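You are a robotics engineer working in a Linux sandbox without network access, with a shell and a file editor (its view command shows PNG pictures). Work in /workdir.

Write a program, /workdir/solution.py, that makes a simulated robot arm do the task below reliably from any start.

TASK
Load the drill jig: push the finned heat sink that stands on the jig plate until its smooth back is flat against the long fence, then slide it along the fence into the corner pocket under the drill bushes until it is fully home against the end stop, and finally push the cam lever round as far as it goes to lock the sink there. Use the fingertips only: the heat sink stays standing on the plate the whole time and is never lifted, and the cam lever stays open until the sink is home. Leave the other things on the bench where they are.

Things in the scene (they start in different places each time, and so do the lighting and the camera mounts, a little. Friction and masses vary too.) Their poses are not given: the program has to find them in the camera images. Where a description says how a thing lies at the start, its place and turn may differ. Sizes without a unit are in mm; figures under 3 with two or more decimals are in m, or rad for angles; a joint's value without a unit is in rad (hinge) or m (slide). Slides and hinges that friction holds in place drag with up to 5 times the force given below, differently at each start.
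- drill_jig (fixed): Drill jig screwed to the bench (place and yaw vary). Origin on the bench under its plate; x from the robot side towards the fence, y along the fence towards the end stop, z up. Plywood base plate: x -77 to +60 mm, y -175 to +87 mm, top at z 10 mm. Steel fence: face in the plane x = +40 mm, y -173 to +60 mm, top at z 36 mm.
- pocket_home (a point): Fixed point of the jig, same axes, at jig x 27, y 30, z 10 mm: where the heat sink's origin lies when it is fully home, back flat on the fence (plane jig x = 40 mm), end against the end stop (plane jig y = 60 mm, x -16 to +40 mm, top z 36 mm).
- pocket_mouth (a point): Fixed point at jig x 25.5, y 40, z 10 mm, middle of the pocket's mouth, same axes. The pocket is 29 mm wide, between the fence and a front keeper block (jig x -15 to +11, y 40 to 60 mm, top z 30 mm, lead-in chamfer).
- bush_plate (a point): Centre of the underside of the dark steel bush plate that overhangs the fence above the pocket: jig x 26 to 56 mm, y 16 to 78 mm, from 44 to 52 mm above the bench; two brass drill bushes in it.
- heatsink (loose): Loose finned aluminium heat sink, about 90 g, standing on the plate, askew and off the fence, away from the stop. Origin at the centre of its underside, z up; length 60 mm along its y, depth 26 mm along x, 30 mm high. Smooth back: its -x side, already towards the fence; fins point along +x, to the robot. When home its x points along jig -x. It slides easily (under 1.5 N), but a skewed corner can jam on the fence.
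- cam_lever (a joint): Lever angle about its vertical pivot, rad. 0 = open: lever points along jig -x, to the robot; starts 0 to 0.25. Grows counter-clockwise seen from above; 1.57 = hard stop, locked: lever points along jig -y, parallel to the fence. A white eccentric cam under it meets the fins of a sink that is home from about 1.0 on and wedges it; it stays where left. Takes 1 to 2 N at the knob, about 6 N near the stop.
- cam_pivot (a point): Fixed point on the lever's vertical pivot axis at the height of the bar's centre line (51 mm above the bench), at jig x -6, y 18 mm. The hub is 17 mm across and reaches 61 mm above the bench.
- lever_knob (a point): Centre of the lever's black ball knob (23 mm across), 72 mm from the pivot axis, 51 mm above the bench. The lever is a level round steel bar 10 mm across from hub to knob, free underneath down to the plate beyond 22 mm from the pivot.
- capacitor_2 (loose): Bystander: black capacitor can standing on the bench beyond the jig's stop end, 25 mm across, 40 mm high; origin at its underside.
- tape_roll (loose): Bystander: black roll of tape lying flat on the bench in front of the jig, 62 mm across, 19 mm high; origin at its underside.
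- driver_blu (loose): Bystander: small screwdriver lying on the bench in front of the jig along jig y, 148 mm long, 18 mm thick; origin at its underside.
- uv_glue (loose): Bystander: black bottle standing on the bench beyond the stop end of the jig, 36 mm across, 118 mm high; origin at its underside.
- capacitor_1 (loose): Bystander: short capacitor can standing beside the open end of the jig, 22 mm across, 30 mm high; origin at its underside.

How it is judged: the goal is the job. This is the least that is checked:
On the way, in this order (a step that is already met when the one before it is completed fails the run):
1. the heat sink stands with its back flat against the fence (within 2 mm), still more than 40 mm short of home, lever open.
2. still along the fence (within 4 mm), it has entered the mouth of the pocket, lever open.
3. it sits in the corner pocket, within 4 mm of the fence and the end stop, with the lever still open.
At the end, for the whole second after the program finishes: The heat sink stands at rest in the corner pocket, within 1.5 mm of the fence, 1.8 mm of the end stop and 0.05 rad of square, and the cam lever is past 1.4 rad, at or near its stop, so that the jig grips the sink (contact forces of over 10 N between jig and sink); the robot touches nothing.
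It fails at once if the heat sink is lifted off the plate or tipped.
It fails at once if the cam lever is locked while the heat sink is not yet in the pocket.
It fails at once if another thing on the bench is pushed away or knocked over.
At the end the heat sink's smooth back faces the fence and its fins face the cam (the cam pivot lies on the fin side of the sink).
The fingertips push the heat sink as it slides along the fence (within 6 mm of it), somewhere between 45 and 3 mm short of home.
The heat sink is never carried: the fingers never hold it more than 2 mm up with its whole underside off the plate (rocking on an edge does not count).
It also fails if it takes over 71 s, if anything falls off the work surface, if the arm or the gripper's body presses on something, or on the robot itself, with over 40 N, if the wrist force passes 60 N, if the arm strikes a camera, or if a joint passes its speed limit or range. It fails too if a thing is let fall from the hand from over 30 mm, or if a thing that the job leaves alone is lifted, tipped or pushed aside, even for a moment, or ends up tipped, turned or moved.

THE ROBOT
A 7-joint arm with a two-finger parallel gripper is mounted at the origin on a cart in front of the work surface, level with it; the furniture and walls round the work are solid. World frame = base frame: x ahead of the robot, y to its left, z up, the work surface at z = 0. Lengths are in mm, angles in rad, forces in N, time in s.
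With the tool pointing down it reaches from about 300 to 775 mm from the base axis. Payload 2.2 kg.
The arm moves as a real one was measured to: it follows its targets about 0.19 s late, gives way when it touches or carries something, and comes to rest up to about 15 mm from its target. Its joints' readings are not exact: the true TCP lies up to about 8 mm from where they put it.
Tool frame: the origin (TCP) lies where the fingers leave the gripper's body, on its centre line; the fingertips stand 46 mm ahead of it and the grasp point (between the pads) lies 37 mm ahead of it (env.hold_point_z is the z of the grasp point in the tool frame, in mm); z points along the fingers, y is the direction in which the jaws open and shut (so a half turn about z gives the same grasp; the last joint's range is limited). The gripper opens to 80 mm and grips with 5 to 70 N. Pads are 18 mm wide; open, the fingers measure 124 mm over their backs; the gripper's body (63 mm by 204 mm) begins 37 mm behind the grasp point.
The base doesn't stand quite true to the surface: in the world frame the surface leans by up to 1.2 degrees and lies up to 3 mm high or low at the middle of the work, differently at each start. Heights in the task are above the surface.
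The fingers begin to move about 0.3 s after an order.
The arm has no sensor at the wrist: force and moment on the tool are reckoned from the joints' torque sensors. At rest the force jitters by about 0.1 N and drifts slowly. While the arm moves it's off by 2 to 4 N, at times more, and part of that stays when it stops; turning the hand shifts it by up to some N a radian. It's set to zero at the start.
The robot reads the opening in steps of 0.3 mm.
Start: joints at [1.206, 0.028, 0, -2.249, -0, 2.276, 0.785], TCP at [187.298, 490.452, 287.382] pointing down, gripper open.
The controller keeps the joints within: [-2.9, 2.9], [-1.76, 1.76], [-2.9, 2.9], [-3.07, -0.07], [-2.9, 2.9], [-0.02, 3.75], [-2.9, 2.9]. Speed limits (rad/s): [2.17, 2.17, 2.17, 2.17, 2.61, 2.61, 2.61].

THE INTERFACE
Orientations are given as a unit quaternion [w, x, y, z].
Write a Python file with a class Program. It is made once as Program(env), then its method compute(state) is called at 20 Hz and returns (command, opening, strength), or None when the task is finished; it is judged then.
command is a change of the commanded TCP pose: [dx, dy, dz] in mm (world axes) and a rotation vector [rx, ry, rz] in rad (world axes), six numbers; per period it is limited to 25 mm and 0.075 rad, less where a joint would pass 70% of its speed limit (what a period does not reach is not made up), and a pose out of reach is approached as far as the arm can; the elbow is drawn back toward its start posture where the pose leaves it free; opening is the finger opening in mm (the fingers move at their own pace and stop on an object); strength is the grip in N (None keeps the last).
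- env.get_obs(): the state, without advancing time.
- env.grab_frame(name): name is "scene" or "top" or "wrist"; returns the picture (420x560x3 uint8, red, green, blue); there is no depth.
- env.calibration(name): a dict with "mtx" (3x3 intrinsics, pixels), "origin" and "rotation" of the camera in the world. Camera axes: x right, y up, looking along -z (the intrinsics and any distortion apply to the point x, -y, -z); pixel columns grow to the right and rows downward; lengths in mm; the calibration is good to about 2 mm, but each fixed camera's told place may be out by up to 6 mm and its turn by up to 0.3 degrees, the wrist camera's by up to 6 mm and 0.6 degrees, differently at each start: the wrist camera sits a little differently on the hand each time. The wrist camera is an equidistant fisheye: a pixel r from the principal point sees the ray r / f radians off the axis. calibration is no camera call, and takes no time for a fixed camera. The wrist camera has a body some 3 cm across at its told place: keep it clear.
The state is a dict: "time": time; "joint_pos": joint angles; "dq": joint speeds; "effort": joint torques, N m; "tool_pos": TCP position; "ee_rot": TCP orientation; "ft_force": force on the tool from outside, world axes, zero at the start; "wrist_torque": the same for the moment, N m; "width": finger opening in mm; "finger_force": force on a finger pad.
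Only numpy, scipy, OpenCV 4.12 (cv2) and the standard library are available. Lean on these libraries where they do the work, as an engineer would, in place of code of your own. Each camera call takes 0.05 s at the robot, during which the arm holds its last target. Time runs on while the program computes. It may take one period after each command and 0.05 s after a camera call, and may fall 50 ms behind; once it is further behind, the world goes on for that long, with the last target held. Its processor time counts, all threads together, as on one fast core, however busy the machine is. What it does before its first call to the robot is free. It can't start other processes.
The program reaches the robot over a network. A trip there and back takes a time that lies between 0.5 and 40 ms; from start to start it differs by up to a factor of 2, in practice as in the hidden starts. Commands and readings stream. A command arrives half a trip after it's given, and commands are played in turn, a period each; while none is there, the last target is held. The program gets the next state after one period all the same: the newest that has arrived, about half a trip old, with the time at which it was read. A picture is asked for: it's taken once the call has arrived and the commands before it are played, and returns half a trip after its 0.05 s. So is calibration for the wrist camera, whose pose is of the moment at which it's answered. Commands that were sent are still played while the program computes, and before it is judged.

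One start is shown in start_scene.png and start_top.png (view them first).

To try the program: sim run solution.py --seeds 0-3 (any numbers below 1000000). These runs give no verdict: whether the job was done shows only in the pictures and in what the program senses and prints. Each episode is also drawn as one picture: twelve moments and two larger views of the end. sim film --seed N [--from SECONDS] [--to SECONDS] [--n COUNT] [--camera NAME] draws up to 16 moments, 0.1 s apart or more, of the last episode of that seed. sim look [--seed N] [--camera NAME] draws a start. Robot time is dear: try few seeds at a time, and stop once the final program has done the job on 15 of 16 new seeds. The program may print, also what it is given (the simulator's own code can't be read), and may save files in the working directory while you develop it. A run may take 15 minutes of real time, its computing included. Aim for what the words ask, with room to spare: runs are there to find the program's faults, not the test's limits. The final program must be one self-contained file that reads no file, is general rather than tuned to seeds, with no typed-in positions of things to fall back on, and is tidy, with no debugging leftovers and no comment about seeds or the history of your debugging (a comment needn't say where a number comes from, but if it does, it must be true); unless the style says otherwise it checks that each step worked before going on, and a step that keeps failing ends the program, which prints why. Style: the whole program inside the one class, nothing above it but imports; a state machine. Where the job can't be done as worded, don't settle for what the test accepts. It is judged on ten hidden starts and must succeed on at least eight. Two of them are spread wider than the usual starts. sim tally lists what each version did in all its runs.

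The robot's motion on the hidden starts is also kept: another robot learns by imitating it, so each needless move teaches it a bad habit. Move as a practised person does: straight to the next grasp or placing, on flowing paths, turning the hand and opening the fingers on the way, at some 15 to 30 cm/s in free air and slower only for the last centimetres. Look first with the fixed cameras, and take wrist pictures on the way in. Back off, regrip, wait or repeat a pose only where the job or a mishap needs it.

View /workdir/start_scene.png

View /workdir/start_top.png

```bash
cd /workdir; ls -la; sim --help; sim run --help; sim look --help; sim film --help; nproc; python3 -c "import cv2,scipy,numpy;print(cv2.__version__,scipy.__version__,numpy.__version__)"
```

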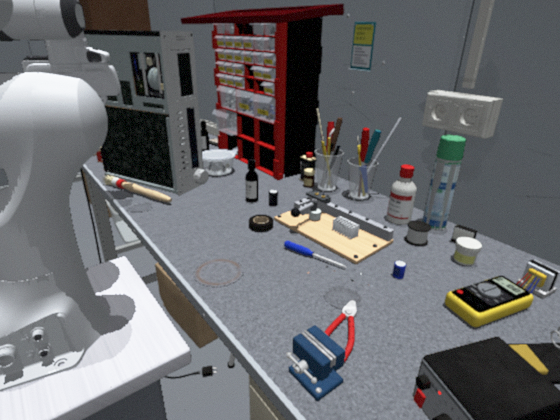

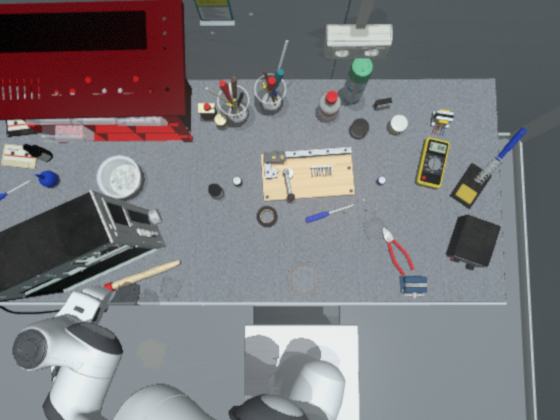

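```text
total 712
drwxr-xr-x  3 agent agent   4096 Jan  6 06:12 .
drwxr-xr-x 23 root  root    4096 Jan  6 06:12 ..
drwxr-xr-x  2 agent agent   4096 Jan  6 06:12 pics
-rw-r--r--  1 agent agent 408885 Jan  1  1970 start_scene.png
-rw-r--r--  1 agent agent 303696 Jan  1  1970 start_top.png
usage: sim [-h] {run,look,film,tally} ...

positional arguments:
  {run,look,film,tally}

options:
  -h, --help            show this help message and exit
usage: sim run [-h] [--seeds SEEDS] [--film] program

positional arguments:
  program

options:
  -h, --help     show this help message and exit
  --seeds SEEDS
  --film
usage: sim look [-h] [--seed SEED] [--camera CAMERA]

options:
  -h, --help       show this help message and exit
  --seed SEED
  --camera CAMERA
usage: sim film [-h] [--seed SEED] [--from START] [--to STOP] [--n N]
                [--camera CAMERA]

options:
  -h, --help       show this help message and exit
  --seed SEED
  --from START
  --to STOP
  --n N
  --camera CAMERA
4
4.12.0 1.16.1 2.3.5
```

```bash
cd /workdir; mkdir -p d; cat > probe.py <<'E'
import numpy as np, cv2, pickle, time, os
class Program:
    def __init__(s, env):
        s.env=env
        o=env.get_obs(); print(o); print(env.hold_point_z, [a for a in dir(env) if a[0]!='_'])
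        D={'obs':o}
        for n in ['scene','top','wrist']:
            D[n]=(env.grab_frame(n),env.calibration(n)); print(n,D[n][1])
        k=len([f for f in os.listdir('d') if f.startswith('p')])
        pickle.dump(D,open('d/p%d_%d.pkl'%(k,os.getpid()),'wb'))
    def compute(s,st): return None
E
sim run probe.py --seeds 0-1; ls d pics; sim look --seed 2 --camera top;  sim look --seed 2 --camera wrist; sim tally
```

```text
seed 0: ran (1.49 s)
  peaks (forces smoothed over 0.04 s; joint_speed as a share of its limit): {'wrist_N': 0.04, 'joint_speed': 0.0}
  printed:
    {'time': 0.0, 'joint_pos': array([ 1.20588960e+00,  3.36712813e-02,  1.20024894e-04, -2.24828842e+00,
            1.24002963e-07,  2.27603381e+00,  7.85419673e-01]), 'dq': array([-0.00089549, -0.00081575, -0.00060221, -0.00010289,  0.00037899,
            0.00143267,  0.00012457]), 'effort': array([ -0.14651159, -30.29359651,  -0.080134  ,  21.26898048,
             0.46951512,   2.41055622,   0.10445084]), 'tool_pos': array([187.23411912, 490.29920145, 284.38455232]), 'ee_rot': array([ 0.00167867,  0.8236381 ,  0.56710802, -0.00244154]), 'ft_force': array([0., 0., 0.]), 'wrist_torque': array([-0.00227379, -0.00147077, -0.00342014]), 'finger_force': 0.0, 'width': 80.57099999999998}
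    37.400000000000006 ['PlanningError', 'calibration', 'get_obs', 'grab_frame', 'hold_point_z']
    scene {'mtx': array([[368.08587389,   0.        , 278.00044377],
           [  0.        , 368.08587389, 209.00279911],
           [  0.        ,   0.        ,   1.        ]]), 'origin': array([  15.6202636 , -562.01794633,  429.22079171]), 'rotation': array([ 0.79631526,  0.50550816, -0.16119894, -0.29044518])}
    top {'mtx': array([[484.83651871,   0.        , 282.8236686 ],
           [  0.        , 484.83651871, 207.01873856],
           [  0.        ,   0.        ,   1.        ]]), 'origin': array([ 361.87492415,   50.30087815, 1372.14994228]), 'rotation': array([ 0.70687437,  0.04072154, -0.03408445, -0.70534292])}
    wrist {'mtx': array([[353.75645452,   0.        , 280.78592382],
           [  0.        , 353.75645452, 207.85040509],
           [  0.        ,   0.        ,   1.        ]]), 'origin': array([205.59585411, 572.64650302, 330.91444485]), 'rotation': array([ 0.96496308, -0.18979289,  0.03508679, -0.17774651])}
seed 1: ran (1.48 s)
  peaks (forces smoothed over 0.04 s; joint_speed as a share of its limit): {'wrist_N': 0.03, 'joint_speed': 0.0}
  printed:
    {'time': 0.0, 'joint_pos': array([ 1.20590221e+00,  3.37193720e-02,  1.02339194e-04, -2.24829580e+00,
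            3.64679381e-06,  2.27608038e+00,  7.85394596e-01]), 'dq': array([-7.15475119e-04, -8.41475328e-05,  8.14887016e-04,  5.60089506e-04,
            4.32059277e-04,  1.21927047e-04,  3.19341101e-04]), 'effort': array([ -0.48054651, -29.89487017,  -0.3945456 ,  21.47718846,
             0.49959491,   2.45047421,   0.10367762]), 'tool_pos': array([187.23747983, 490.30121092, 284.36017939]), 'ee_rot': array([ 0.00168029,  0.82363306,  0.56711531, -0.00244582]), 'ft_force': array([0., 0., 0.]), 'wrist_torque': array([ 0.00337502, -0.0077219 ,  0.0022846 ]), 'finger_force': 0.0, 'width': 80.57099999999998}
    37.400000000000006 ['PlanningError', 'calibration', 'get_obs', 'grab_frame', 'hold_point_z']
    scene {'mtx': array([[368.08587389,   0.        , 278.00044377],
           [  0.        , 368.08587389, 209.00279911],
           [  0.        ,   0.        ,   1.        ]]), 'origin': array([  38.92661613, -538.337439  ,  443.84773417]), 'rotation': array([ 0.80290806,  0.49457941, -0.16748678, -0.28753788])}
    top {'mtx': array([[484.83651871,   0.        , 282.8236686 ],
           [  0.        , 484.83651871, 207.01873856],
           [  0.        ,   0.        ,   1.        ]]), 'origin': array([ 383.79309583,   56.37999241, 1366.64151402]), 'rotation': array([-0.70000013, -0.02048627,  0.02551075,  0.71339283])}
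    wrist {'mtx': array([[353.75645452,   0.        , 280.78592382],
           [  0.        , 353.75645452, 207.85040509],
           [  0.        ,   0.        ,   1.        ]]), 'origin': array([205.60338484, 572.64641225, 330.89719183]), 'rotation': array([ 0.96496136, -0.18980161,  0.03508836, -0.17774623])}
2 run
d:
p0_863.pkl
p1_862.pkl

pics:
picture: /workdir/pics/look_1.png
picture: /workdir/pics/look_2.png
version 1, probe.py: 2 runs, on seeds 0-1; peak wrist force 0 N, highest fall 0 mm, largest shift of a thing to be left alone 0 mm
The program as it stands hasn't run.
```

```bash
cd /workdir; for s in 3 4 5 6 7 8 9 10; do sim look --seed $s --camera top; done; python3 -c "
import cv2,numpy as np
print(cv2.imread('pics/look_3.png').shape)
ims=[cv2.imread('pics/look_%d.png'%i) for i in [1,3,4,5,6,7,8,9,10]]
cv2.imwrite('m.png',np.vstack([np.hstack(ims[i*3:i*3+3]) for i in range(3)]))
a=cv2.imread('start_top.png')[130:240,240:380]; b=cv2.imread('start_scene.png')[170:280,260:400]
cv2.imwrite('z.png',cv2.resize(np.hstack([a,b]),None,fx=6,fy=6,interpolation=cv2.INTER_CUBIC))
"
```

View /workdir/m.png

View /workdir/z.png

View /workdir/pics/look_2.png

```text
picture: /workdir/pics/look_3.png
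picture: /workdir/pics/look_4.png
picture: /workdir/pics/look_5.png
picture: /workdir/pics/look_6.png
picture: /workdir/pics/look_7.png
picture: /workdir/pics/look_8.png
picture: /workdir/pics/look_9.png
picture: /workdir/pics/look_10.png
(420, 560, 3)
```

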